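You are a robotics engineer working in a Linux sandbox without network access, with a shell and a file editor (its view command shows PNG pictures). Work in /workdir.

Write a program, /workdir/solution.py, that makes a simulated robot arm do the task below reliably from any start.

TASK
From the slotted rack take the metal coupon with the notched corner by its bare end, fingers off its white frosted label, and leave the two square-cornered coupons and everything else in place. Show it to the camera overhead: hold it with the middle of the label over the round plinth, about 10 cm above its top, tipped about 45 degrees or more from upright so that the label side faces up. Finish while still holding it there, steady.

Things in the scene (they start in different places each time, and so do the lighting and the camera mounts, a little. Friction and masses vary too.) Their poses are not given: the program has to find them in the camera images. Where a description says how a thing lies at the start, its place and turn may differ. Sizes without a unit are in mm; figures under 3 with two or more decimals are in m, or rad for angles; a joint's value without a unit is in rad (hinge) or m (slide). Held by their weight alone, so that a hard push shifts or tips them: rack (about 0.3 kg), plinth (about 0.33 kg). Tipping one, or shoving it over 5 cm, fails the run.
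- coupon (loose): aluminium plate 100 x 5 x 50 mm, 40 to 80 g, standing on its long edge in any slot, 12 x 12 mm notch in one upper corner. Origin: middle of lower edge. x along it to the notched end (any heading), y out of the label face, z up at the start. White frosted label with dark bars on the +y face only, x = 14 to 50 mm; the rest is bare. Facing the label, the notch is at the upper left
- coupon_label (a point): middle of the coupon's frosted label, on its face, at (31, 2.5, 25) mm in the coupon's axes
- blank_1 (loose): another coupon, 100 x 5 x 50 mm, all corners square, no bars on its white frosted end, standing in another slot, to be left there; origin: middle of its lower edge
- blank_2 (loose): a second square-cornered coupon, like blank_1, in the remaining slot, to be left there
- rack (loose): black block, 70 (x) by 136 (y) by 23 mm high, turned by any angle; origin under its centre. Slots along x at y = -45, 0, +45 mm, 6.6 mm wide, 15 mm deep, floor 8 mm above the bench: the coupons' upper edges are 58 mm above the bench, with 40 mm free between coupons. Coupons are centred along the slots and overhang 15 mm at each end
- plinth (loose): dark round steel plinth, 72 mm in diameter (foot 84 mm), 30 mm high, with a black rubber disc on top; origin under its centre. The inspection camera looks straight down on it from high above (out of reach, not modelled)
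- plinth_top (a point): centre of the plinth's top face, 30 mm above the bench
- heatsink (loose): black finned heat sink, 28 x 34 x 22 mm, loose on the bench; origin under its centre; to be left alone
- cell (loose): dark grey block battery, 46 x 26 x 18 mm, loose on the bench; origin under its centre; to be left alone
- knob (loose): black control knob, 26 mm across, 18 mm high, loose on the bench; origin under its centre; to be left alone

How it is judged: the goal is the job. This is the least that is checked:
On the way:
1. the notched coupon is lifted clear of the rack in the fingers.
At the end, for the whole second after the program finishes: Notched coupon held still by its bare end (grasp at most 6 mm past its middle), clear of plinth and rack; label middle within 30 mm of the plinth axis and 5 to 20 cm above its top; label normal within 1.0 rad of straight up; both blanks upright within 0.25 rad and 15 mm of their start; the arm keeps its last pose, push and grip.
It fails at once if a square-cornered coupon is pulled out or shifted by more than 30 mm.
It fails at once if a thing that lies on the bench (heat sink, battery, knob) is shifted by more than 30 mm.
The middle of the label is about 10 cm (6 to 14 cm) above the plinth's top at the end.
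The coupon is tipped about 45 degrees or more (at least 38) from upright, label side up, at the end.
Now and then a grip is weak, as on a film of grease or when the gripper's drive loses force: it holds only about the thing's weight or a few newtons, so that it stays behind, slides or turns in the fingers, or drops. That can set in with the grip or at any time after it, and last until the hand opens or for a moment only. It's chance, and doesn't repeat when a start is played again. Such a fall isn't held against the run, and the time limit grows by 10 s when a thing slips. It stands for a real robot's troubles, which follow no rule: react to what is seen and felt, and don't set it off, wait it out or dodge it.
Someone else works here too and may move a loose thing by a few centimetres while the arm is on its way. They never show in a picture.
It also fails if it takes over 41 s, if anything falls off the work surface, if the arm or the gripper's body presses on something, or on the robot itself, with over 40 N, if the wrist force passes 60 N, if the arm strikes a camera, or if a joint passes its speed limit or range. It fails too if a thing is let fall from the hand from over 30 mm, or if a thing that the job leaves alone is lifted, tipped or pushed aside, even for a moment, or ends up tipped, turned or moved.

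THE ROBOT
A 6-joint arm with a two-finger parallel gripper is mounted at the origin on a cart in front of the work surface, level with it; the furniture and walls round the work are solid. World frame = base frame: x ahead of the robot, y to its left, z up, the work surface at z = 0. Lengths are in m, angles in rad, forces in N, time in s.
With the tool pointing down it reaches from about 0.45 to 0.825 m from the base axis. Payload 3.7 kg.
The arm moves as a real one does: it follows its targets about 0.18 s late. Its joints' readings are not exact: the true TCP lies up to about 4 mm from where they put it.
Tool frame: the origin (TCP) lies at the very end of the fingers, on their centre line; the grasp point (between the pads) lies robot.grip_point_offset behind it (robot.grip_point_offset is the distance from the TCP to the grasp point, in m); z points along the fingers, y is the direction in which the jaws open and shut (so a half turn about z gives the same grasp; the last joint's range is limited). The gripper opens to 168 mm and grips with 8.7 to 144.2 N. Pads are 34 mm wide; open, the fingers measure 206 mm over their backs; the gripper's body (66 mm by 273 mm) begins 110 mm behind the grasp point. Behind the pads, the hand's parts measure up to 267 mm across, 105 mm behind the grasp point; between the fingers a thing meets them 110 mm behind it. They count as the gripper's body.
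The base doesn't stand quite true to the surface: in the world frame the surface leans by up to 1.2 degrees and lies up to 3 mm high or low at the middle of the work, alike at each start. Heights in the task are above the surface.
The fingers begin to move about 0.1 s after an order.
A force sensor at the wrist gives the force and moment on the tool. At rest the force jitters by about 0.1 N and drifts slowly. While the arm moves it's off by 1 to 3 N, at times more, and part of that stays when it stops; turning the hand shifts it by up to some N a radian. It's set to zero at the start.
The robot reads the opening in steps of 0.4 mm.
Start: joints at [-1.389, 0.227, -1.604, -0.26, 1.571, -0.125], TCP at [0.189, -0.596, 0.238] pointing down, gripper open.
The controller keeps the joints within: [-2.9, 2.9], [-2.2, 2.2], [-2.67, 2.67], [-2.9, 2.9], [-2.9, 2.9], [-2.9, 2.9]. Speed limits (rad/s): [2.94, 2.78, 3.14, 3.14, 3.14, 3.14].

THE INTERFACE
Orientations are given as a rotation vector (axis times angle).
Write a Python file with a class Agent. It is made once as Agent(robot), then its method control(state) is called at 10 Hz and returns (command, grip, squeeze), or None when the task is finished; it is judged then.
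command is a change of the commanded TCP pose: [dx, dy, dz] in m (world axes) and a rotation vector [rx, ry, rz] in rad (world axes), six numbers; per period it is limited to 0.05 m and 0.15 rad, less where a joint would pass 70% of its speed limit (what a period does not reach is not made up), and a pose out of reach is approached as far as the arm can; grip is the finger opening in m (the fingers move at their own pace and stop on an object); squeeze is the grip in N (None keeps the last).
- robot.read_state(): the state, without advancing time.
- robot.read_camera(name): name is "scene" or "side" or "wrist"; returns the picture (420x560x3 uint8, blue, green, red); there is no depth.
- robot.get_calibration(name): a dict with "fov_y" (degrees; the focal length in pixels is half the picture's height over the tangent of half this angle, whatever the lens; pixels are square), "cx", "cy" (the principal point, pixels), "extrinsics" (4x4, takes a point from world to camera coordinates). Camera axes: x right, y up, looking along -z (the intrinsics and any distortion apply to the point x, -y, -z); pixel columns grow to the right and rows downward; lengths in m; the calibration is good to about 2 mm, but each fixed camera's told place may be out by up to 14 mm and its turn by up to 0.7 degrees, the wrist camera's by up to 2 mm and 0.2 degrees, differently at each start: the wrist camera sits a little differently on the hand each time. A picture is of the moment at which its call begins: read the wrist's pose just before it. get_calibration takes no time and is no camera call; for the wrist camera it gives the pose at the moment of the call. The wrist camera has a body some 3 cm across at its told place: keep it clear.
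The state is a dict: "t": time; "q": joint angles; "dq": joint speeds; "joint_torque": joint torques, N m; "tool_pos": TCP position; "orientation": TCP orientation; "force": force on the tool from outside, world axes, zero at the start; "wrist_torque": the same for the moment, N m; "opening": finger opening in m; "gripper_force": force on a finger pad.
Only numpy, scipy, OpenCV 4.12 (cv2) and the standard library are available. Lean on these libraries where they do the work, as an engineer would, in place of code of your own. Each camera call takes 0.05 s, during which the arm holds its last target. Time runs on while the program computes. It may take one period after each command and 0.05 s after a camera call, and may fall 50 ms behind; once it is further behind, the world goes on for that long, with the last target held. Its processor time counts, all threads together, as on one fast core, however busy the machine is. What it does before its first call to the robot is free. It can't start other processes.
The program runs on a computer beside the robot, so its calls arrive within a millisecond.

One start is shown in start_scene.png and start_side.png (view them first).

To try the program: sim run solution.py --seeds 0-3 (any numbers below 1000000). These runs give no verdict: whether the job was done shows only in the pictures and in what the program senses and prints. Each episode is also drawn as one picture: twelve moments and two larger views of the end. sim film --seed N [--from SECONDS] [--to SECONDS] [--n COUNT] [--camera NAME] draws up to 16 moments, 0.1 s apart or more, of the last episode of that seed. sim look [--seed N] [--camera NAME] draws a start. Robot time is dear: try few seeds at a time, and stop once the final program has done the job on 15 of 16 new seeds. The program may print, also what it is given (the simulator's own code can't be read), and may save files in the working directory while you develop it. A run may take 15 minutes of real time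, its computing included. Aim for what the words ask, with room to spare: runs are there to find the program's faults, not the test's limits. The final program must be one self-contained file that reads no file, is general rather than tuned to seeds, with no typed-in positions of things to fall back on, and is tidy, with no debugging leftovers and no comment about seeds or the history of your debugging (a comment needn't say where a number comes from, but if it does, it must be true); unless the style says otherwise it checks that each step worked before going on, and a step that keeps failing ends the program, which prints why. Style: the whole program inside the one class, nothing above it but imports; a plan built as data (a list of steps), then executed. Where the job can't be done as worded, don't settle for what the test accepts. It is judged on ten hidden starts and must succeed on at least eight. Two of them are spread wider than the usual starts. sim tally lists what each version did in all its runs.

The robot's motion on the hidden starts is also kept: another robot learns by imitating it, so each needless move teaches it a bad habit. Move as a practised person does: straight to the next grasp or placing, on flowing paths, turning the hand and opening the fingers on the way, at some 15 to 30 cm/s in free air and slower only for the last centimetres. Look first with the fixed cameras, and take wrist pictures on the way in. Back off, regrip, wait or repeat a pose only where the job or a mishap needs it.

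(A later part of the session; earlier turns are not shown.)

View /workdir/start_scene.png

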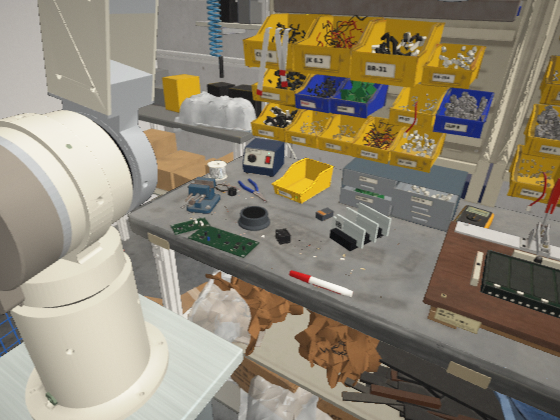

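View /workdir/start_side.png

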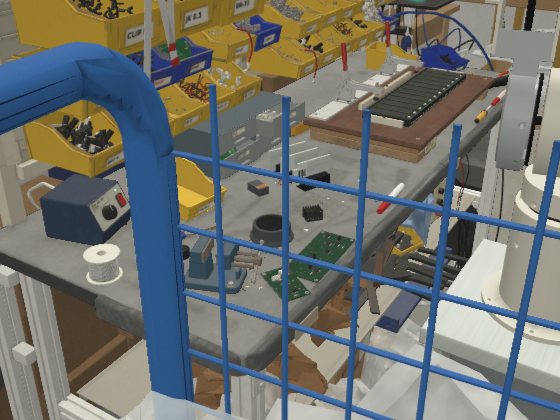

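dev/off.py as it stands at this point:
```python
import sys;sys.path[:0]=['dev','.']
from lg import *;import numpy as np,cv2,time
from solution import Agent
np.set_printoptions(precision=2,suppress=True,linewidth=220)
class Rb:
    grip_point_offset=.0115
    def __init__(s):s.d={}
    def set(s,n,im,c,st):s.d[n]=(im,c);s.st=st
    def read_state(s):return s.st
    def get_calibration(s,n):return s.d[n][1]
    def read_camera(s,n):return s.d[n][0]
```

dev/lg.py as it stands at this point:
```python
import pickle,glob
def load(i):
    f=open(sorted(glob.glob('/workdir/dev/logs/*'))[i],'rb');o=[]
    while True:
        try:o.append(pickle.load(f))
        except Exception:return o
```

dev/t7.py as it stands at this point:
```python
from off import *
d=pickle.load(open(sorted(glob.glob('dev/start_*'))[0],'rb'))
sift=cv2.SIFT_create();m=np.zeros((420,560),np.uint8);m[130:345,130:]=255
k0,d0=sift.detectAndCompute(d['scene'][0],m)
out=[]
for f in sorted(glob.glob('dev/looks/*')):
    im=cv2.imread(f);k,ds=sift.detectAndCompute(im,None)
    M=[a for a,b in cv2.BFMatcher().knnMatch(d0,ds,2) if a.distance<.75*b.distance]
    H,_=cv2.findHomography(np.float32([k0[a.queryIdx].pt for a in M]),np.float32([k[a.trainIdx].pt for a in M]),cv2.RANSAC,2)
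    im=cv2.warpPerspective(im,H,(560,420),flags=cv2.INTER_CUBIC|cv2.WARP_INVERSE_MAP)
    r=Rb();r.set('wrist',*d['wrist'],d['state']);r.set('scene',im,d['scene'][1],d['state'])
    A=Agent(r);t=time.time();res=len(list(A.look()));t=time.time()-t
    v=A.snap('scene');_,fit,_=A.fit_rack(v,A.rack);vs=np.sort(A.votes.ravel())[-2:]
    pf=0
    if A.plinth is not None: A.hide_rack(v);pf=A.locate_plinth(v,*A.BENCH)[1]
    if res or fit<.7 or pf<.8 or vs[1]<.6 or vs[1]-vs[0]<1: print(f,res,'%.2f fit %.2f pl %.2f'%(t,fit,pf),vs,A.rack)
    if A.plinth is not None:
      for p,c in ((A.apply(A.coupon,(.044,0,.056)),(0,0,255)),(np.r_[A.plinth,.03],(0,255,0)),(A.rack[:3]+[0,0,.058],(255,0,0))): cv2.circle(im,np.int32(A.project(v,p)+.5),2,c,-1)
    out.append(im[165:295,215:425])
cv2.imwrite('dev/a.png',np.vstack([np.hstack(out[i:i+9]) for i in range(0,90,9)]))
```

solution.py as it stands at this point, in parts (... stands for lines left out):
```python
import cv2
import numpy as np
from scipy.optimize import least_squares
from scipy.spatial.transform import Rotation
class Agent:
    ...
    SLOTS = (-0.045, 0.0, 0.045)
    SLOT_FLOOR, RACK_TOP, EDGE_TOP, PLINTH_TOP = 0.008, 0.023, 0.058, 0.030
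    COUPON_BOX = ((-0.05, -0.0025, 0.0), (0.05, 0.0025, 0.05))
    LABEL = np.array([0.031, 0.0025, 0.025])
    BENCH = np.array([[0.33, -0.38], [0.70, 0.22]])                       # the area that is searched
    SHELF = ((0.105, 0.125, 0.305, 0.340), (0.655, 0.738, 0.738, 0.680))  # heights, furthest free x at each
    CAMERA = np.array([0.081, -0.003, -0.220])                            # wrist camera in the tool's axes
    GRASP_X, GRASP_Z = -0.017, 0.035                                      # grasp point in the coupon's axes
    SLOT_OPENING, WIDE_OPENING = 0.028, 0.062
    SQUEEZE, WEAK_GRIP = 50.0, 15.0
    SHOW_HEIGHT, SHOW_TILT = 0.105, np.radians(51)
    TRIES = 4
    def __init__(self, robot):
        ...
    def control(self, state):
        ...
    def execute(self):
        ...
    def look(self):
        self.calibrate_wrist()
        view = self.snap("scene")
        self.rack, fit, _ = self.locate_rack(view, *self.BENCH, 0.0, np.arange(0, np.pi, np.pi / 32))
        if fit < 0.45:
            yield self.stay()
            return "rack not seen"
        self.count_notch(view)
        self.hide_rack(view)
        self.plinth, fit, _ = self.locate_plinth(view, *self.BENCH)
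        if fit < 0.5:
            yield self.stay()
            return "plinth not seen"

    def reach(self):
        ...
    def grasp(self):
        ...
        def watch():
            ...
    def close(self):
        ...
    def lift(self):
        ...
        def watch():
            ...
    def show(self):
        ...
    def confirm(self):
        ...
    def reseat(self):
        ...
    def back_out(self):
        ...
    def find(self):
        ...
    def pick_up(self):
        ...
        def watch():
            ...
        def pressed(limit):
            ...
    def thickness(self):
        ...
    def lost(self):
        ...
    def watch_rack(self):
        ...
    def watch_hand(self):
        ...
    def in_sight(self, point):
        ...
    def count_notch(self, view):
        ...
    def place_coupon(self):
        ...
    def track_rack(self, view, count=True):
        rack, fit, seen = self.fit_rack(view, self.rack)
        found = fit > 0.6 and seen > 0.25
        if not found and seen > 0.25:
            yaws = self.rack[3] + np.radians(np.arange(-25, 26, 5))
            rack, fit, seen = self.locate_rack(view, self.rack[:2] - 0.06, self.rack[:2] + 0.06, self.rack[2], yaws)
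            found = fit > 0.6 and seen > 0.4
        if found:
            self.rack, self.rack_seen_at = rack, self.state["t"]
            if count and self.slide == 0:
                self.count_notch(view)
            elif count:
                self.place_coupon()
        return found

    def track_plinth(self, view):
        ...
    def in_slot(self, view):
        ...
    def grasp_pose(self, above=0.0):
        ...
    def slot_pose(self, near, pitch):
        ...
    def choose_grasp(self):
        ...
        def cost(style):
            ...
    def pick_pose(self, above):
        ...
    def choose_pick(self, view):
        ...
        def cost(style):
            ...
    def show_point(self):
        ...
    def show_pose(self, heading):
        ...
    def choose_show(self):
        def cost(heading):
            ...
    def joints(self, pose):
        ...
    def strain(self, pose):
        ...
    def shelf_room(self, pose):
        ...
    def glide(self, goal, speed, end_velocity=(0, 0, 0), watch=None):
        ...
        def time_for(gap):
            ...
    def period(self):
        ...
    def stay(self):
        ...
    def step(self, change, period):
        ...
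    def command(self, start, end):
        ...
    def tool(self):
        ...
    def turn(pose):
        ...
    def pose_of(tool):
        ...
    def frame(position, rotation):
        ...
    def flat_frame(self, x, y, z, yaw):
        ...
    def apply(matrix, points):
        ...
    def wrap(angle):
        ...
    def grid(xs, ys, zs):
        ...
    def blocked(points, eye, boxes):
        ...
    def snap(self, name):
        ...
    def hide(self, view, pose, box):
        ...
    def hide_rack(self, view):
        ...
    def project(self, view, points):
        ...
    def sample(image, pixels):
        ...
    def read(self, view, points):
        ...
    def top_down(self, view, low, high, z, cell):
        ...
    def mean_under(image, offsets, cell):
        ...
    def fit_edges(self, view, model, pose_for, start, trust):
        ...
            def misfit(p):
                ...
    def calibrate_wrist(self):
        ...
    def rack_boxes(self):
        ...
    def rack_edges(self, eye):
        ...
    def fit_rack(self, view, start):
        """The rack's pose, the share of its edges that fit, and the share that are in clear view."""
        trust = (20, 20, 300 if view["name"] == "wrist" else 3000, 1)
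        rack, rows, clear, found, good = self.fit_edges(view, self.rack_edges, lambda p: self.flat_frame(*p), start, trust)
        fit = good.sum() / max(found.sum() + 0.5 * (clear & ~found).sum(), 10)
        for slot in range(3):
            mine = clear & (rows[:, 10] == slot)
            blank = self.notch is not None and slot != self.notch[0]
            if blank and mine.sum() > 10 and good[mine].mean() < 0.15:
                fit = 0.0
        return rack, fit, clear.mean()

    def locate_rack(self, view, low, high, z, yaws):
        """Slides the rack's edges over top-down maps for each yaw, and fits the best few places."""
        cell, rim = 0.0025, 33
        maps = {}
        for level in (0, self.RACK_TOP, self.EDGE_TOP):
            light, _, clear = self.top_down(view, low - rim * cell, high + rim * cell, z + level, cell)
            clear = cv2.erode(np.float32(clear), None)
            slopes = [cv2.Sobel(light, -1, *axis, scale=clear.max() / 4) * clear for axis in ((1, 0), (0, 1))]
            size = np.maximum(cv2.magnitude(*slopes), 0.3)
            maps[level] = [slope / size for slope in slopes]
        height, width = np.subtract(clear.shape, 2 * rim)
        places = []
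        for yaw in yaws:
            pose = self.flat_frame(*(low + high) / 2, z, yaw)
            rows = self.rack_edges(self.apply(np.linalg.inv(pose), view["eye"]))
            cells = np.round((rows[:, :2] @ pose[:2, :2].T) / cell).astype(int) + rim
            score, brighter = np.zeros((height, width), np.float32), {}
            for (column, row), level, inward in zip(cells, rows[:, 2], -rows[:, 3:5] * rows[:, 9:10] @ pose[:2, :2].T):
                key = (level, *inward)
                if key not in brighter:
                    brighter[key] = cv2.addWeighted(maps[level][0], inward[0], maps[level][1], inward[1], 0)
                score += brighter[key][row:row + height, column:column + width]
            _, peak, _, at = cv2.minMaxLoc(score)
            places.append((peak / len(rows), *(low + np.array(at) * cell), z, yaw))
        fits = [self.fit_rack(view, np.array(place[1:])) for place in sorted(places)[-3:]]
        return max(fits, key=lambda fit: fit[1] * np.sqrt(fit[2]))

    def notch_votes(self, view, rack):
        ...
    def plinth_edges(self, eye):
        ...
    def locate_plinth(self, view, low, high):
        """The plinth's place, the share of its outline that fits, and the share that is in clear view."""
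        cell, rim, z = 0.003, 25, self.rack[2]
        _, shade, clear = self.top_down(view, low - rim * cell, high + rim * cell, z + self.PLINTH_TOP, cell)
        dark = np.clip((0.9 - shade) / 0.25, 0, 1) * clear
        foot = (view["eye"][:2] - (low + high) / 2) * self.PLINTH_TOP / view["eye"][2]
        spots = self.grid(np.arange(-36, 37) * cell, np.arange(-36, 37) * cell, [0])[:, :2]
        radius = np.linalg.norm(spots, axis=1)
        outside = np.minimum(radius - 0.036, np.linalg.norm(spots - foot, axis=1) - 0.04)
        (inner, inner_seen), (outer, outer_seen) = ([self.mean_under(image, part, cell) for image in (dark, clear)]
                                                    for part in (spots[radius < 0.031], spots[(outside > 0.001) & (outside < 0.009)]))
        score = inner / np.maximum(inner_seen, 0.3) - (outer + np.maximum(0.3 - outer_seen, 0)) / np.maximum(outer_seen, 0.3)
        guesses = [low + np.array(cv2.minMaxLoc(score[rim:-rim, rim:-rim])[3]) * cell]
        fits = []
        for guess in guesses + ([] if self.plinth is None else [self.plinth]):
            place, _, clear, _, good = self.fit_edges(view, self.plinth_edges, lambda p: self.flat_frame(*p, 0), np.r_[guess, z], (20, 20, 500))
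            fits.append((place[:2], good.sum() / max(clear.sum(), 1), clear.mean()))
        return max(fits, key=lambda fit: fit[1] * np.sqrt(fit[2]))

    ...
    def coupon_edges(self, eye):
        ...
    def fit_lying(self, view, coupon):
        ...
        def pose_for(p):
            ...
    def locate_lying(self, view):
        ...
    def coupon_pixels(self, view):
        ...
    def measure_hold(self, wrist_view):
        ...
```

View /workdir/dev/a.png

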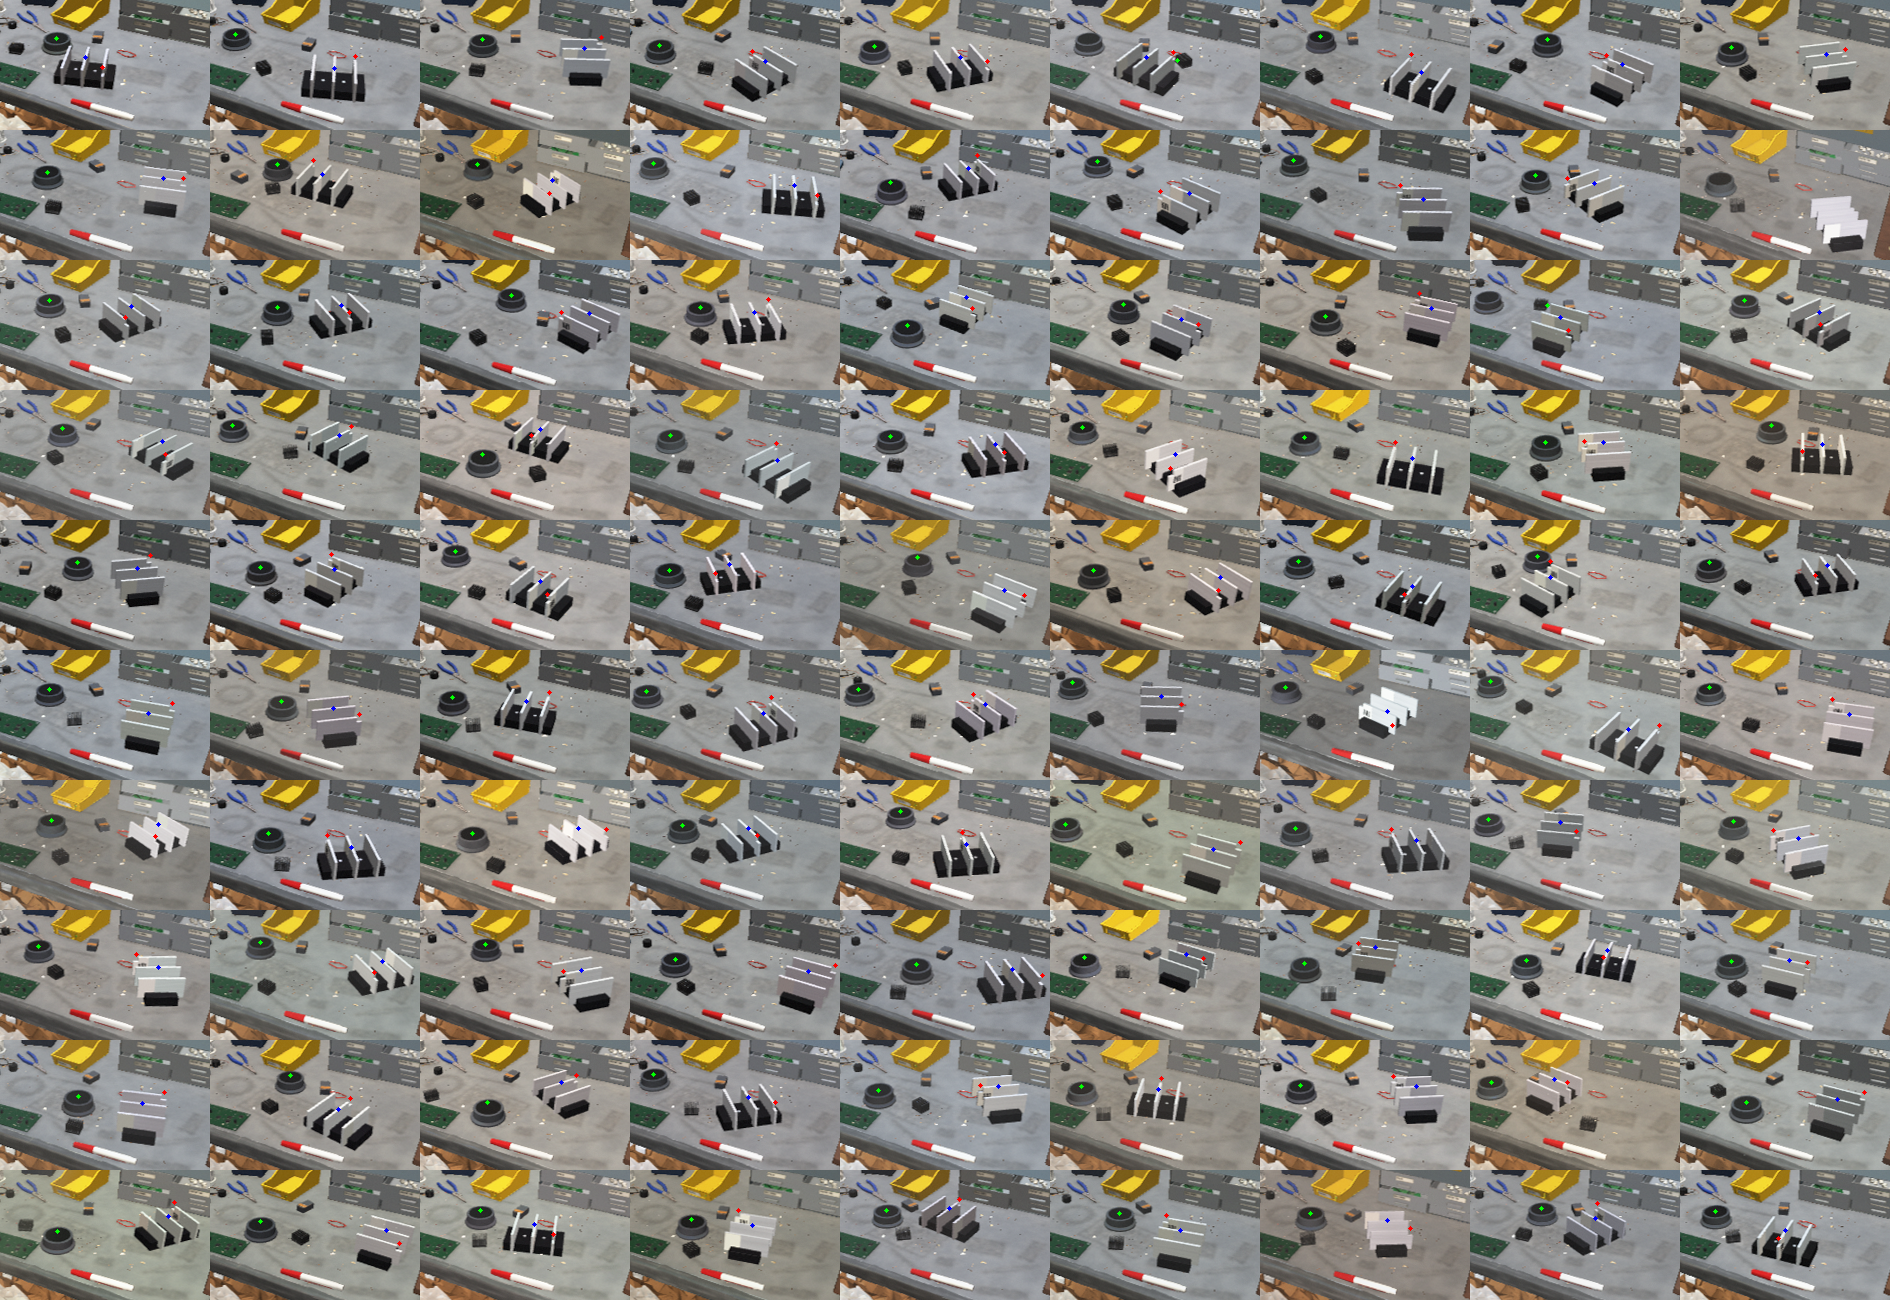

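```bash
cd /workdir; cat > dev/ed.py <<'E'
def edit(*pairs,f='/workdir/solution.py'):
    s=open(f).read()
    for a,b in pairs:
        assert s.count(a)==1,(s.count(a),a)
        s=s.replace(a,b)
    open(f,'w').write(s)
E
python3 - <<'E'
import sys;sys.path.insert(0,'dev')
from ed import edit
edit(('''        guesses = [low + np.array(cv2.minMaxLoc(score[rim:-rim, rim:-rim])[3]) * cell]
        fits = []
        for guess in guesses + ([] if self.plinth is None else [self.plinth]):
''','''        score = np.ascontiguousarray(score[rim:-rim, rim:-rim])
        guesses, fits = [] if self.plinth is None else [self.plinth], []
        while len(guesses) < 4 and (not guesses or score.max() > 0.4):
            at = cv2.minMaxLoc(score)[3]
            guesses.append(low + np.array(at) * cell)
            cv2.circle(score, at, 10, 0, -1)
        for guess in guesses:
'''),
('''            light, _, clear = self.top_down(view, low - rim * cell, high + rim * cell, z + level, cell)
            clear = cv2.erode(np.float32(clear), None)
            slopes = [cv2.Sobel(light, -1, *axis, scale=clear.max() / 4) * clear for axis in ((1, 0), (0, 1))]
            size = np.maximum(cv2.magnitude(*slopes), 0.3)
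            maps[level] = [slope / size for slope in slopes]
''','''            light, shade, clear = self.top_down(view, low - rim * cell, high + rim * cell, z + level, cell)
            clear = cv2.erode(np.float32(clear), None)
            slopes = [cv2.Sobel(light, -1, *axis, scale=0.25) * clear for axis in ((1, 0), (0, 1))]
            size = np.maximum(cv2.magnitude(*slopes), 0.3)
            # An edge of the rack counts for more where there is something black beside it.
            weight = 1 if level == self.EDGE_TOP else 0.4 + cv2.dilate(np.clip((0.8 - shade) / 0.25, 0, 1), None)
            maps[level] = [slope / size * weight for slope in slopes]
'''),
('''        view = self.snap("scene")
        self.rack, fit, _ = self.locate_rack(view, *self.BENCH, 0.0, np.arange(0, np.pi, np.pi / 32))
        if fit < 0.45:
            yield self.stay()
            return "rack not seen"
        self.count_notch(view)
        self.hide_rack(view)
        self.plinth, fit, _ = self.locate_plinth(view, *self.BENCH)
        if fit < 0.5:
            yield self.stay()
            return "plinth not seen"
''','''        rack_fit = plinth_fit = 0
        for name in ("scene", "side"):
            view = self.snap(name)
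            rack, fit, _ = self.locate_rack(view, *self.BENCH, 0.0, np.arange(0, np.pi, np.pi / 32))
            if fit > rack_fit + 0.15:
                self.rack, self.votes, rack_fit = rack, np.zeros((3, 2)), fit
                self.count_notch(view)
            if self.rack is not None:
                self.hide_rack(view)
                plinth, fit, _ = self.locate_plinth(view, *self.BENCH)
                if fit > plinth_fit + 0.15:
                    self.plinth, plinth_fit = plinth, fit
            if min(rack_fit, plinth_fit) > 0.55:
                break
        if min(rack_fit, plinth_fit) < 0.4:
            yield self.stay()
            return "rack not seen" if rack_fit < 0.4 else "plinth not seen"
'''),
('blank = self.notch is not None and slot != self.notch[0]','blank = view["name"] == "wrist" and slot != self.notch[0]'))
E
sed -i "s/r.set('scene',im,d\['scene'\]\[1\],d\['state'\])/&;r.set('side',im*0+100,d['side'][1],d['state'])/" dev/t7.py; python3 dev/t7.py
cat > dev/t8.py <<'E'
from off import *
for i in list(range(0,11))+[12,13,14,15,16,17]:
    P=[p for st,k,ps in load(i) for p in ps]
    r=Rb();r.set(*P[0]);r.set(*P[1]);r.st=P[0][3];A=Agent(r);list(A.look());r0=A.rack.copy();s='';pl=''
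    T=0;last=None
    for p in P[2:]:
        r.set(*p)
        if p[0]!='wrist' or p[3]['opening']>.06 and p[3]['t']>5:continue
        t=time.time();v=A.snap('wrist')
        if last is None and p[3]['opening']>.02:
            ok=A.track_rack(v);_,f,sn=A.fit_rack(v,A.rack);s+='%s%d/%d '%('' if ok else '!',f*100,sn*100);pre=A.rack.copy()
        elif last is None: last=p[3]['tool_pos'][2]
        elif last and p[3]['tool_pos'][2]>last+.04:
            rr,f,sn=A.fit_rack(v,A.rack);moved=((rr-pre)*[1e3,1e3,1e3,57],round(f,2));last=0
        A.track_plinth(v);T=max(T,time.time()-t)
        pl+=('%d,%d '%tuple(A.plinth*1e3)) if A.plinth_seen_at==p[3]['t'] else '- '
    print(i,'T%.2f'%T,(A.rack-r0)*[1e3,1e3,1e3,57],A.votes.ravel(),moved,'\n  ',s,'\n  ',pl)
E
python3 dev/t8.py
```

```text
dev/looks/100.png 0 0.11 fit 0.92 pl 0.97 [-0.11  0.82] [ 0.45 -0.12 -0.    0.3 ]
dev/looks/106.png 0 0.11 fit 0.88 pl 1.00 [-0.5   0.58] [ 0.47 -0.3  -0.    3.01]
dev/looks/111.png 0 0.10 fit 0.57 pl 0.94 [-0.28  0.16] [ 0.52 -0.21 -0.    1.07]
dev/looks/117.png 0 0.17 fit 0.41 pl 1.00 [0.03 1.67] [ 0.43 -0.29 -0.    2.22]
dev/looks/144.png 0 0.10 fit 0.93 pl 1.00 [-1.19  0.35] [ 0.56 -0.23 -0.    0.68]
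dev/looks/151.png 0 0.17 fit 0.57 pl 1.00 [-0.61  2.28] [ 0.52 -0.2  -0.    1.3 ]
dev/looks/154.png 0 0.10 fit 0.70 pl 1.00 [-0.12  0.61] [ 0.58 -0.26 -0.    0.98]
dev/looks/156.png 0 0.11 fit 0.69 pl 0.96 [-0.17  1.61] [ 0.56 -0.26 -0.    0.96]
dev/looks/187.png 0 0.11 fit 0.63 pl 0.92 [-0.23  1.51] [ 0.52 -0.2  -0.    2.13]
0 T0.04 [-0.15  7.03 -4.2   1.73] [ 12.91  -7.76 -21.04 -11.75 -27.81 -22.13] (array([ 3.68, -1.27, 11.99,  0.3 ]), np.float64(0.9)) 
   92/61 90/82 92/97 92/100 85/100 90/100 92/100 92/100 96/86 96/74 97/58 97/55 96/49 96/45 90/43 89/40  
   - - - - - - - - - 489,66 489,65 - - - - - - - - - - - 489,65 489,65 489,65 489,65 489,64 489,63 489,63 489,62 490,62 490,60 490,60 491,59 490,59 
1 T0.03 [ 4.9   4.86 -8.02  0.81] [-17.31 -16.07 -15.5   13.96 -14.49 -15.36] (array([-0.61,  0.29, -0.16,  0.17]), np.float64(0.88)) 
   !82/18 100/39 100/60 100/85 100/95 99/97 100/100 100/89 98/85 100/73 95/52 98/49 94/44 94/42 82/40 84/40 82/37  
   - - - - - - - - - - - - - - - - - - - - - - - - - 554,-37 554,-37 554,-38 554,-39 554,-40 554,-41 554,-42 554,-43 554,-44 554,-44 554,-44 
2 T0.04 [-9.66 -5.38 -6.98  1.1 ] [  9.34  -9.74  -9.78  -7.78  -9.79 -13.56] (array([ 1.01,  1.41, -6.82, -0.59]), np.float64(0.96)) 
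   93/80 96/99 93/100 93/100 93/100 96/100 100/100 100/100 100/100 100/95 100/80 100/62 100/44 100/37 95/33 95/31 100/31 100/33 100/33 100/33  
   - - - 521,16 521,14 521,14 521,13 520,12 520,12 520,11 521,11 521,11 521,10 521,10 521,10 521,10 521,10 521,10 521,9 521,9 521,9 521,9 521,9 521,9 521,10 521,10 521,10 521,10 521,9 521,9 521,8 521,8 521,8 520,7 520,7 520,6 521,5 521,4 521,4 521,4 521,4 
3 T0.04 [ 9.97 -2.48 -5.05  0.25] [-12.87   6.84 -19.5   -8.19 -34.91 -21.72] (array([-0.65,  0.64,  0.04,  0.06]), np.float64(0.94)) 
   93/59 96/84 94/96 88/100 93/100 94/100 94/100 98/100 97/92 97/86 96/79 92/78 90/78 96/73 85/72  
   - - - - - - - - - - - - - - - - - - - - - - 508,81 509,80 496,102 496,101 497,101 497,101 498,101 498,100 498,100 498,100 498,100 498,100 
4 T0.02 [ 7.73 -1.78 -8.07  0.54] [ 13.16  -5.53  -9.23  -2.37 -11.2   -2.58] (array([1.99, 1.1 , 2.1 , 0.51]), 0.0) 
   !30/7 !80/21 100/40 96/56 92/71 96/70 100/72 98/71 94/60 96/63 99/76 94/79 99/84 95/79 93/73 92/71 95/70  
   - - - - - - - - - - - - - - - - - - - - - - - - - - - - 525,85 525,85 526,83 526,84 526,84 526,84 526,84 526,84 526,84 526,84 
5 T0.04 [12.64 -1.12 -9.97  0.85] [-10.26  -6.4   16.25  -8.07 -21.63 -11.86] (array([-0.36, -0.26, -1.01,  0.  ]), np.float64(0.74)) 
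   96/67 99/89 89/100 92/100 90/100 95/100 99/100 97/97 95/78 96/64 87/51 91/44 83/42 86/40 90/40 78/38  
   - - - - - - - 550,6 549,5 550,5 550,4 550,4 - - - - - - - - - 550,4 550,4 549,4 550,3 550,2 550,1 550,1 550,0 551,-2 551,-3 551,-3 
6 T0.04 [14.77 -5.14 -5.41  1.38] [  8.35  -5.86 -17.9  -10.09 -27.75 -23.82] (array([-3.05,  1.59, -4.35,  0.18]), np.float64(0.83)) 
   81/63 84/86 78/97 83/100 84/100 89/100 94/100 99/97 100/88 98/73 100/57 100/53 100/49 100/45 100/43 100/39  
   - - - - 542,-8 542,-9 542,-8 542,-9 542,-10 542,-11 542,-11 559,-21 559,-21 559,-20 559,-21 559,-21 559,-21 559,-21 559,-21 559,-21 559,-21 559,-21 560,-21 560,-21 560,-22 560,-23 560,-23 560,-24 560,-25 560,-26 560,-26 
7 T0.04 [-13.89 -14.36  -6.61   0.92] [ 11.83 -22.31 -12.05 -17.41 -25.68 -17.58] (array([-0.02,  0.25,  0.03,  0.03]), np.float64(0.84)) 
   97/93 100/100 97/100 99/100 100/100 100/100 99/97 100/97 97/90 91/81 90/86 90/78 84/77 81/79 75/74 77/71  
   - - - - - - - - - - - - - - - - - - - - - - - - - 481,-21 481,-21 482,-21 482,-21 482,-21 482,-21 482,-20 
8 T0.04 [13.72  6.11 -6.09  2.13] [-10.38 -29.07  -6.18  -3.83   4.5   -5.95] (array([ 0.26,  0.06, -1.54, -0.16]), np.float64(0.75)) 
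   !20/34 89/49 83/48 87/39 89/40 91/50 89/65 87/91 92/100 91/100 91/100 91/92 90/80 86/64 92/55 84/49 80/46 81/44 80/40  
   - - - - 471,72 471,72 - - 471,71 471,70 471,70 471,69 471,69 471,68 471,68 471,68 471,68 471,68 471,68 471,68 471,68 471,68 471,68 471,68 471,68 471,68 471,68 471,68 471,67 471,67 471,66 472,65 472,64 472,63 473,62 473,63 
9 T0.03 [-1.73 -1.4  -6.13  0.72] [-0.52 -1.36 -0.52 -1.3  -1.    2.49] (array([0.91, 0.39, 3.51, 2.16]), 0.0) 
   !20/13 63/33 77/43 72/47 78/48 79/57 81/56 80/53 75/48 75/47 74/42 75/40  
   - - - - - - - - - - - - - - - - - - - - - 526,34 526,34 526,33 526,32 525,31 525,31 525,31 525,30 525,30 525,30 525,30 
10 T0.04 [ 7.37 -1.28 -7.24  1.69] [ -9.32  -8.64 -10.65   9.29  -8.54  -8.07] (array([ 0.21,  0.35,  0.98, -0.01]), np.float64(0.67)) 
   80/41 76/69 82/78 84/68 89/66 96/64 95/63 97/71 98/86 99/97 97/100 98/100 97/100 97/97 92/87 92/81 88/72 91/72 90/73 90/73 89/70 89/70  
   - - - - - 438,-66 438,-66 437,-66 437,-66 437,-66 437,-66 437,-67 437,-67 437,-68 437,-68 436,-69 436,-69 436,-69 436,-69 - - - - - - - 436,-69 436,-68 437,-68 437,-68 437,-68 418,-79 418,-79 418,-79 418,-79 418,-79 419,-79 419,-79 419,-79 
12 T0.03 [ 6.07  2.12 -5.87  1.61] [ -3.72 -21.63  -9.42  -9.97   4.15 -10.55] (array([ 0.21,  0.35,  0.98, -0.01]), np.float64(0.67)) 
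   80/54 78/80 78/96 77/100 75/100 75/100 76/100 73/100 73/87 64/72 63/59 66/47 78/47 75/44 73/43 79/40  
   - - - - - 527,38 527,38 527,38 548,54 548,54 548,53 548,53 548,53 548,53 548,53 548,53 
13 T0.04 [-14.23  -1.42  -7.01   0.91] [-10.4  -21.56 -12.9   -8.98  18.75  -9.37] (array([-0.51,  0.78, -1.04,  0.58]), np.float64(0.93)) 
   100/84 96/97 90/100 98/100 98/100 98/100 97/100 97/98 96/83 84/72 86/67 79/54 78/49 78/44 81/42 82/39  
   - - - 526,-8 526,-8 526,-8 526,-9 526,-9 526,-9 526,-9 526,-10 526,-10 526,-10 526,-10 526,-10 526,-10 526,-10 526,-10 526,-10 526,-10 526,-10 526,-10 526,-10 526,-10 526,-10 526,-10 526,-11 526,-12 526,-13 526,-15 526,-14 526,-14 526,-14 
14 T0.04 [14.63 -6.67 -7.21  0.14] [ -9.84  -4.51 -16.7    6.08 -19.32 -10.59] (array([ 0.24, -0.55,  1.04,  0.11]), np.float64(0.8)) 
   96/55 95/86 92/97 87/100 91/100 95/100 99/100 100/100 93/97 86/84 81/72 84/72 85/72 83/69 85/70  
   - - - - - - - - - - - - - - - - - - - - - - - 430,70 - 427,75 428,75 429,75 432,71 431,75 432,71 432,70 
15 T0.04 [26.04 19.91 -8.54  1.25] [ 12.53 -11.47 -12.68 -10.87 -24.12 -13.87] (array([-0.2 ,  0.19,  0.3 ,  0.34]), np.float64(0.79)) 
   !0/10 !21/23 !21/39 100/49 99/74 99/86 99/94 100/95 98/86 100/86 96/73 94/73 92/81 90/78 88/78 87/73 87/74 86/71  
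   - - - - - - - - - - - - - - - - - - - - - - - - - - - 560,-41 561,-41 561,-42 562,-42 562,-43 562,-43 562,-43 562,-43 562,-43 
16 T0.04 [23.07 -9.48 -6.89  1.13] [-5.39  2.66 -5.11 -2.2  -5.4  -5.1 ] (array([ 1.97, -0.52,  1.04,  0.23]), 0.0) 
   0/50 67/85 61/95 63/82 72/84 76/89 77/99 78/100 79/100 71/100 69/97 84/91 83/85 83/82 80/81 83/78 81/75 84/72  
   - - - - - - - 462,18 463,16 464,14 464,14 - - - - - - - - - - - - - - - - - 
17 T0.02 [ 6.5  -3.71 -7.62  1.39] [-10.42  -3.35   5.67  -2.09  -4.39  -2.68] (array([-0.96, -0.08, -0.26,  0.13]), np.float64(0.84)) 
   !53/15 88/35 92/40 90/51 89/69 93/74 88/67 93/72 90/73 88/72 87/71 88/69 89/68  
   - - - - - - - - - - - - - - - - - - - - - - - - - - -
```

```bash
cd /workdir; python3 - <<'E'
import sys;sys.path.insert(0,'dev')
from ed import edit
edit(('''        found = fit > 0.6 and seen > 0.25
        if not found and seen > 0.25:
            yaws = self.rack[3] + np.radians(np.arange(-25, 26, 5))
            rack, fit, seen = self.locate_rack(view, self.rack[:2] - 0.06, self.rack[:2] + 0.06, self.rack[2], yaws)
            found = fit > 0.6 and seen > 0.4
''','''        if fit < 0.75 and seen > 0.25:
            yaws = self.rack[3] + np.radians(np.arange(-25, 26, 5))
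            other = self.locate_rack(view, self.rack[:2] - 0.06, self.rack[:2] + 0.06, self.rack[2], yaws)
            if other[1] > fit + 0.1 and other[2] > 0.35:
                rack, fit, seen = other
        found = fit > 0.55 and seen > 0.25
'''))
E
cat >> dev/wrap.py <<'E'
    def confirm(s):
        r=yield from super().confirm()
        c=s.tool()@s.held; print('confirm t=%.1f'%s.state['t'],'label off',(s.apply(c,s.LABEL)-s.show_point())*1e3,'tip %.0f'%np.degrees(np.arcsin(c[2,1])),'votes',np.sort(s.votes.ravel())[-2:].round(1),'F %.0f'%s.state['gripper_force'],'room %.3f'%s.shelf_room(s.sent),'lean %.2f'%s.lean)
        return r
E
cat > dev/go.sh <<'E'
cd /workdir; cat solution.py dev/wrap.py $2 > dev/try.py; sim run dev/try.py --seeds $1 | grep -v -e drawn -e printed: | sed 's/(forces smoothed.*limit)//'
E
sh dev/go.sh 20,111,117,151
```

```text
seed 20: ran (7.42 s, 0.07 s of it while the program computed)
  peaks : {'wrist_N': 2.3, 'joint_speed': 0.34}; upsets: ['plinth was moved 26 mm at 2.1 s']
    hold side [ 0.019  -0.0145] 0.8 0.625
    hold 0.519172 0.519172 [np.float64(0.0), array([-0.   ,  0.   ,  0.003])]
    confirm t=6.1 label off [-0.2441 -1.116   1.4333] tip 51 votes [-7.2 10.9] F 50 room 0.223 lean 0.00
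    The label is shown over the plinth.
seed 111: ran (8.12 s, 0.07 s of it while the program computed)
  peaks : {'wrist_N': 3.41, 'joint_speed': 0.34}
    hold side [ 0.0221 -0.0244] 0.9523809523809523 0.875
    hold 0.4599722 0.4599722 [np.float64(0.0), array([-0.   ,  0.   ,  0.006])]
    confirm t=6.8 label off [-0.1325 -1.1344  1.6569] tip 51 votes [-3.5  4.6] F 50 room 0.064 lean 0.00
    The label is shown over the plinth.
seed 117: ran (7.69 s, 0.14 s of it while the program computed)
  peaks : {'wrist_N': 2.47, 'joint_speed': 0.24}; upsets: ['plinth was moved 29 mm at 4.8 s']
    hold side [-0.0059 -0.0042] 0.8461538461538461 0.8125
    hold 0.4123852 0 [np.float64(0.0), array([-0.009,  0.   ,  0.009])]
    confirm t=6.3 label off [-6.9881  7.166  -4.3547] tip 51 votes [-5.1  5.9] F 50 room 0.211 lean 0.00
    The label is shown over the plinth.
seed 151: stopped at 5.28 s: the force at the wrist passed 60 N (5.28 s, 0.14 s of it while the program computed)
  peaks : {'wrist_N': 60.05, 'joint_speed': 0.24}
    5.0 s, lift: grip weak
4 run
```

```bash
cd /workdir; cat > dev/t9.py <<'E'
from off import *
np.set_printoptions(precision=1)
L=load(int(sys.argv[1]));t0=float(sys.argv[2])
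for st,k,ps in L:
    if st['t']>t0: print('%.2f'%st['t'],st['tool_pos']*1e3,k['sent']*[1e3,1e3,1e3,57,57,57],'%.1f %.1f'%(st['opening']*1e3,st['gripper_force']),st['force'],k['rack']*[1e3,1e3,1e3,57],k['notch'])
W=[p for st,k,ps in L for p in ps if p[0]=='wrist' and p[3]['t']>t0]
ims=[cv2.putText(W[j][1][:310].copy(),'%.2f'%W[j][3]['t'],(5,20),0,.7,(0,0,255),2) for j in np.linspace(0,len(W)-1,12).astype(int)]
cv2.imwrite('dev/a.png',np.vstack([np.hstack(ims[i:i+3]) for i in (0,3,6,9)]))
E
for i in -4 -3 -2 -1; do python3 -c "
import sys;sys.path.insert(0,'dev')
from lg import *;print($i,load($i)[-1][0]['t'])"; done; python3 dev/t9.py -1 1.5
```

View /workdir/dev/a.png

```text
-4 6.725
-3 6.2917
-2 6.025
-1 5.2417
1.59 [ 276.2 -476.5  215.4] [ 307.3 -432.9  203.9    0.1    0.   -10.2] 28.0 0.0 [1.4 0.5 1.2] [ 524.6 -192.6   -0.    78.4] (np.int64(2), np.int64(1))
1.69 [ 287.7 -460.8  211.8] [ 323.2 -411.1  198.2    0.1    0.    -1.9] 28.0 0.0 [0.3 0.6 0. ] [ 522.8 -186.6   -7.1   76.3] (np.int64(2), np.int64(1))
1.84 [ 303.9 -438.8  206.8] [ 339.1 -388.8  191.8    0.     0.     6.3] 28.0 0.0 [ 2.  -1.8  0.7] [ 522.3 -187.5   -5.7   76.5] (np.int64(2), np.int64(1))
1.99 [ 319.  -417.8  201.1] [ 355.1 -366.4  184.7    0.     0.    14.6] 28.0 0.0 [-1.3 -0.5  0.5] [ 522.  -188.1   -5.    76.2] (np.int64(2), np.int64(1))
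2.14 [ 334.9 -395.8  194.9] [ 371.  -343.7  177.     0.     0.    22.9] 28.0 0.0 [-0.7 -0.9  1.1] [ 521.5 -189.1   -3.6   76.3] (np.int64(2), np.int64(1))
2.29 [ 350.8 -373.5  188.1] [ 386.9 -321.   168.5    0.     0.    31.1] 28.0 0.0 [-0.3 -1.4  1. ] [ 521.2 -189.5   -2.9   76.6] (np.int64(2), np.int64(1))
2.44 [ 366.8 -350.9  180.6] [ 402.8 -298.3  159.3    0.     0.    39.4] 28.0 0.0 [-1.4 -0.5  1.9] [ 521.1 -190.1   -2.6   76.3] (np.int64(2), np.int64(1))
2.59 [ 382.8 -328.4  173.1] [ 418.1 -276.1  149.2    0.     0.    47.4] 28.0 0.0 [ 0.1 -0.6  2.1] [ 521.1 -189.7   -4.3   76.2] (np.int64(2), np.int64(1))
2.74 [ 398.7 -305.7  164.2] [ 432.6 -255.2  138.3    0.     0.    54.9] 28.0 0.0 [ 0.8 -0.7  1.3] [ 521.1 -189.7   -5.9   76.3] (np.int64(2), np.int64(1))
2.89 [ 414.2 -283.4  154.3] [ 445.6 -236.4  126.6    0.     0.    61.7] 28.0 0.0 [-0.7 -1.   0. ] [ 520.9 -190.1   -5.9   76.4] (np.int64(2), np.int64(1))
3.04 [ 428.9 -262.2  143.6] [ 456.6 -220.5  114.3    0.     0.    67.6] 28.0 0.0 [-0.6 -1.3 -0.5] [ 520.9 -190.4   -6.3   76.4] (np.int64(2), np.int64(1))
3.19 [ 442.2 -242.8  132.1] [ 465.1 -208.3  101.6    0.     0.    72.1] 28.0 0.0 [ 1.  -0.7 -0.8] [ 520.7 -190.8   -6.4   76.5] (np.int64(2), np.int64(1))
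3.34 [ 453.7 -226.   119.9] [ 470.7 -200.5   88.8    0.     0.    75.2] 28.0 0.0 [ 0.6 -0.   1. ] [ 520.7 -191.    -6.6   76.5] (np.int64(2), np.int64(1))
3.49 [ 462.9 -212.6  107.3] [ 473.  -197.6   74.8    0.     0.    76.5] 28.0 0.0 [-1.  -0.  -1.1] [ 520.7 -191.3   -6.7   76.5] (np.int64(2), np.int64(1))
3.64 [ 469.3 -203.6   94.5] [ 473.  -197.6   61.6    0.     0.    76.5] 28.0 0.0 [ 0.6 -0.8 -0.3] [ 520.6 -191.5   -6.7   76.5] (np.int64(2), np.int64(1))
3.79 [ 472.5 -199.2   80.7] [ 473.  -197.7   47.6    0.     0.    76.5] 28.0 0.0 [ 1.9 -0.2  0.8] [ 520.7 -191.6   -7.    76.4] (np.int64(2), np.int64(1))
3.94 [ 473.2 -198.1   67.2] [ 473.  -197.8   35.2    0.     0.    76.4] 28.0 0.0 [ 0.5 -0.9  0.8] [ 520.8 -191.7   -7.1   76.4] (np.int64(2), np.int64(1))
4.09 [ 473.4 -198.2   53.6] [ 473.  -198.    26.8    0.     0.    76.3] 28.0 0.0 [ 0.2 -0.9 -0.6] [ 520.7 -191.8   -6.9   76.3] (np.int64(2), np.int64(1))
4.24 [ 473.2 -198.1   40.6] [ 473.1 -197.9   25.1    0.     0.    76.2] 28.0 0.0 [ 0.4 -0.7 -1.6] [ 520.8 -191.8   -6.4   76.2] (np.int64(2), np.int64(1))
4.39 [ 473.  -197.9   30.6] [ 473.1 -197.9   25.1    0.     0.    76.2] 28.0 0.0 [ 0.3 -0.6 -0.8] [ 520.8 -191.8   -6.4   76.2] (np.int64(2), np.int64(1))
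4.49 [ 472.9 -197.8   27.4] [ 473.1 -197.9   25.1    0.     0.    76.2] 28.0 0.0 [ 0.3 -0.6  0.3] [ 520.8 -191.8   -6.4   76.2] (np.int64(2), np.int64(1))
4.59 [ 473.3 -198.1   26.9] [ 473.1 -197.9   25.1    0.     0.    76.2] 18.3 0.0 [ 0.5 -0.6  0.2] [ 520.8 -191.8   -6.4   76.2] (np.int64(2), np.int64(1))
4.69 [ 473.7 -198.4   27.1] [ 473.1 -197.9   29.7    0.     0.    76.2] 4.9 50.3 [-0.9 -0.9  0. ] [ 520.8 -191.8   -6.4   76.2] (np.int64(2), np.int64(1))
4.84 [ 473.7 -198.5   27. ] [ 473.1 -197.9   41.7    0.     0.    76.2] 4.9 50.0 [ 0.7 -0.8  2.6] [ 520.8 -191.8   -6.4   76.2] (np.int64(2), np.int64(1))
4.99 [ 472.1 -197.6   28.6] [ 473.1 -197.9   25.1    0.     0.    76.2] 4.9 2.5 [ 1.9 -0.9 -1.2] [ 520.8 -191.8   -6.4   76.2] (np.int64(2), np.int64(1))
5.14 [ 473.6 -198.6   38.8] [ 473.1 -197.9   25.1    0.     0.    76.2] 5.2 2.1 [-0.3 -1.5  2.5] [ 520.8 -191.8   -6.4   76.2] (np.int64(2), np.int64(1))
5.24 [ 476.7 -200.6   38.5] [ 473.1 -197.9   25.1    0.     0.    76.2] 4.9 50.2 [-13.2   1.4  53.8] [ 520.8 -191.8   -6.4   76.2] (np.int64(2), np.int64(1))
```

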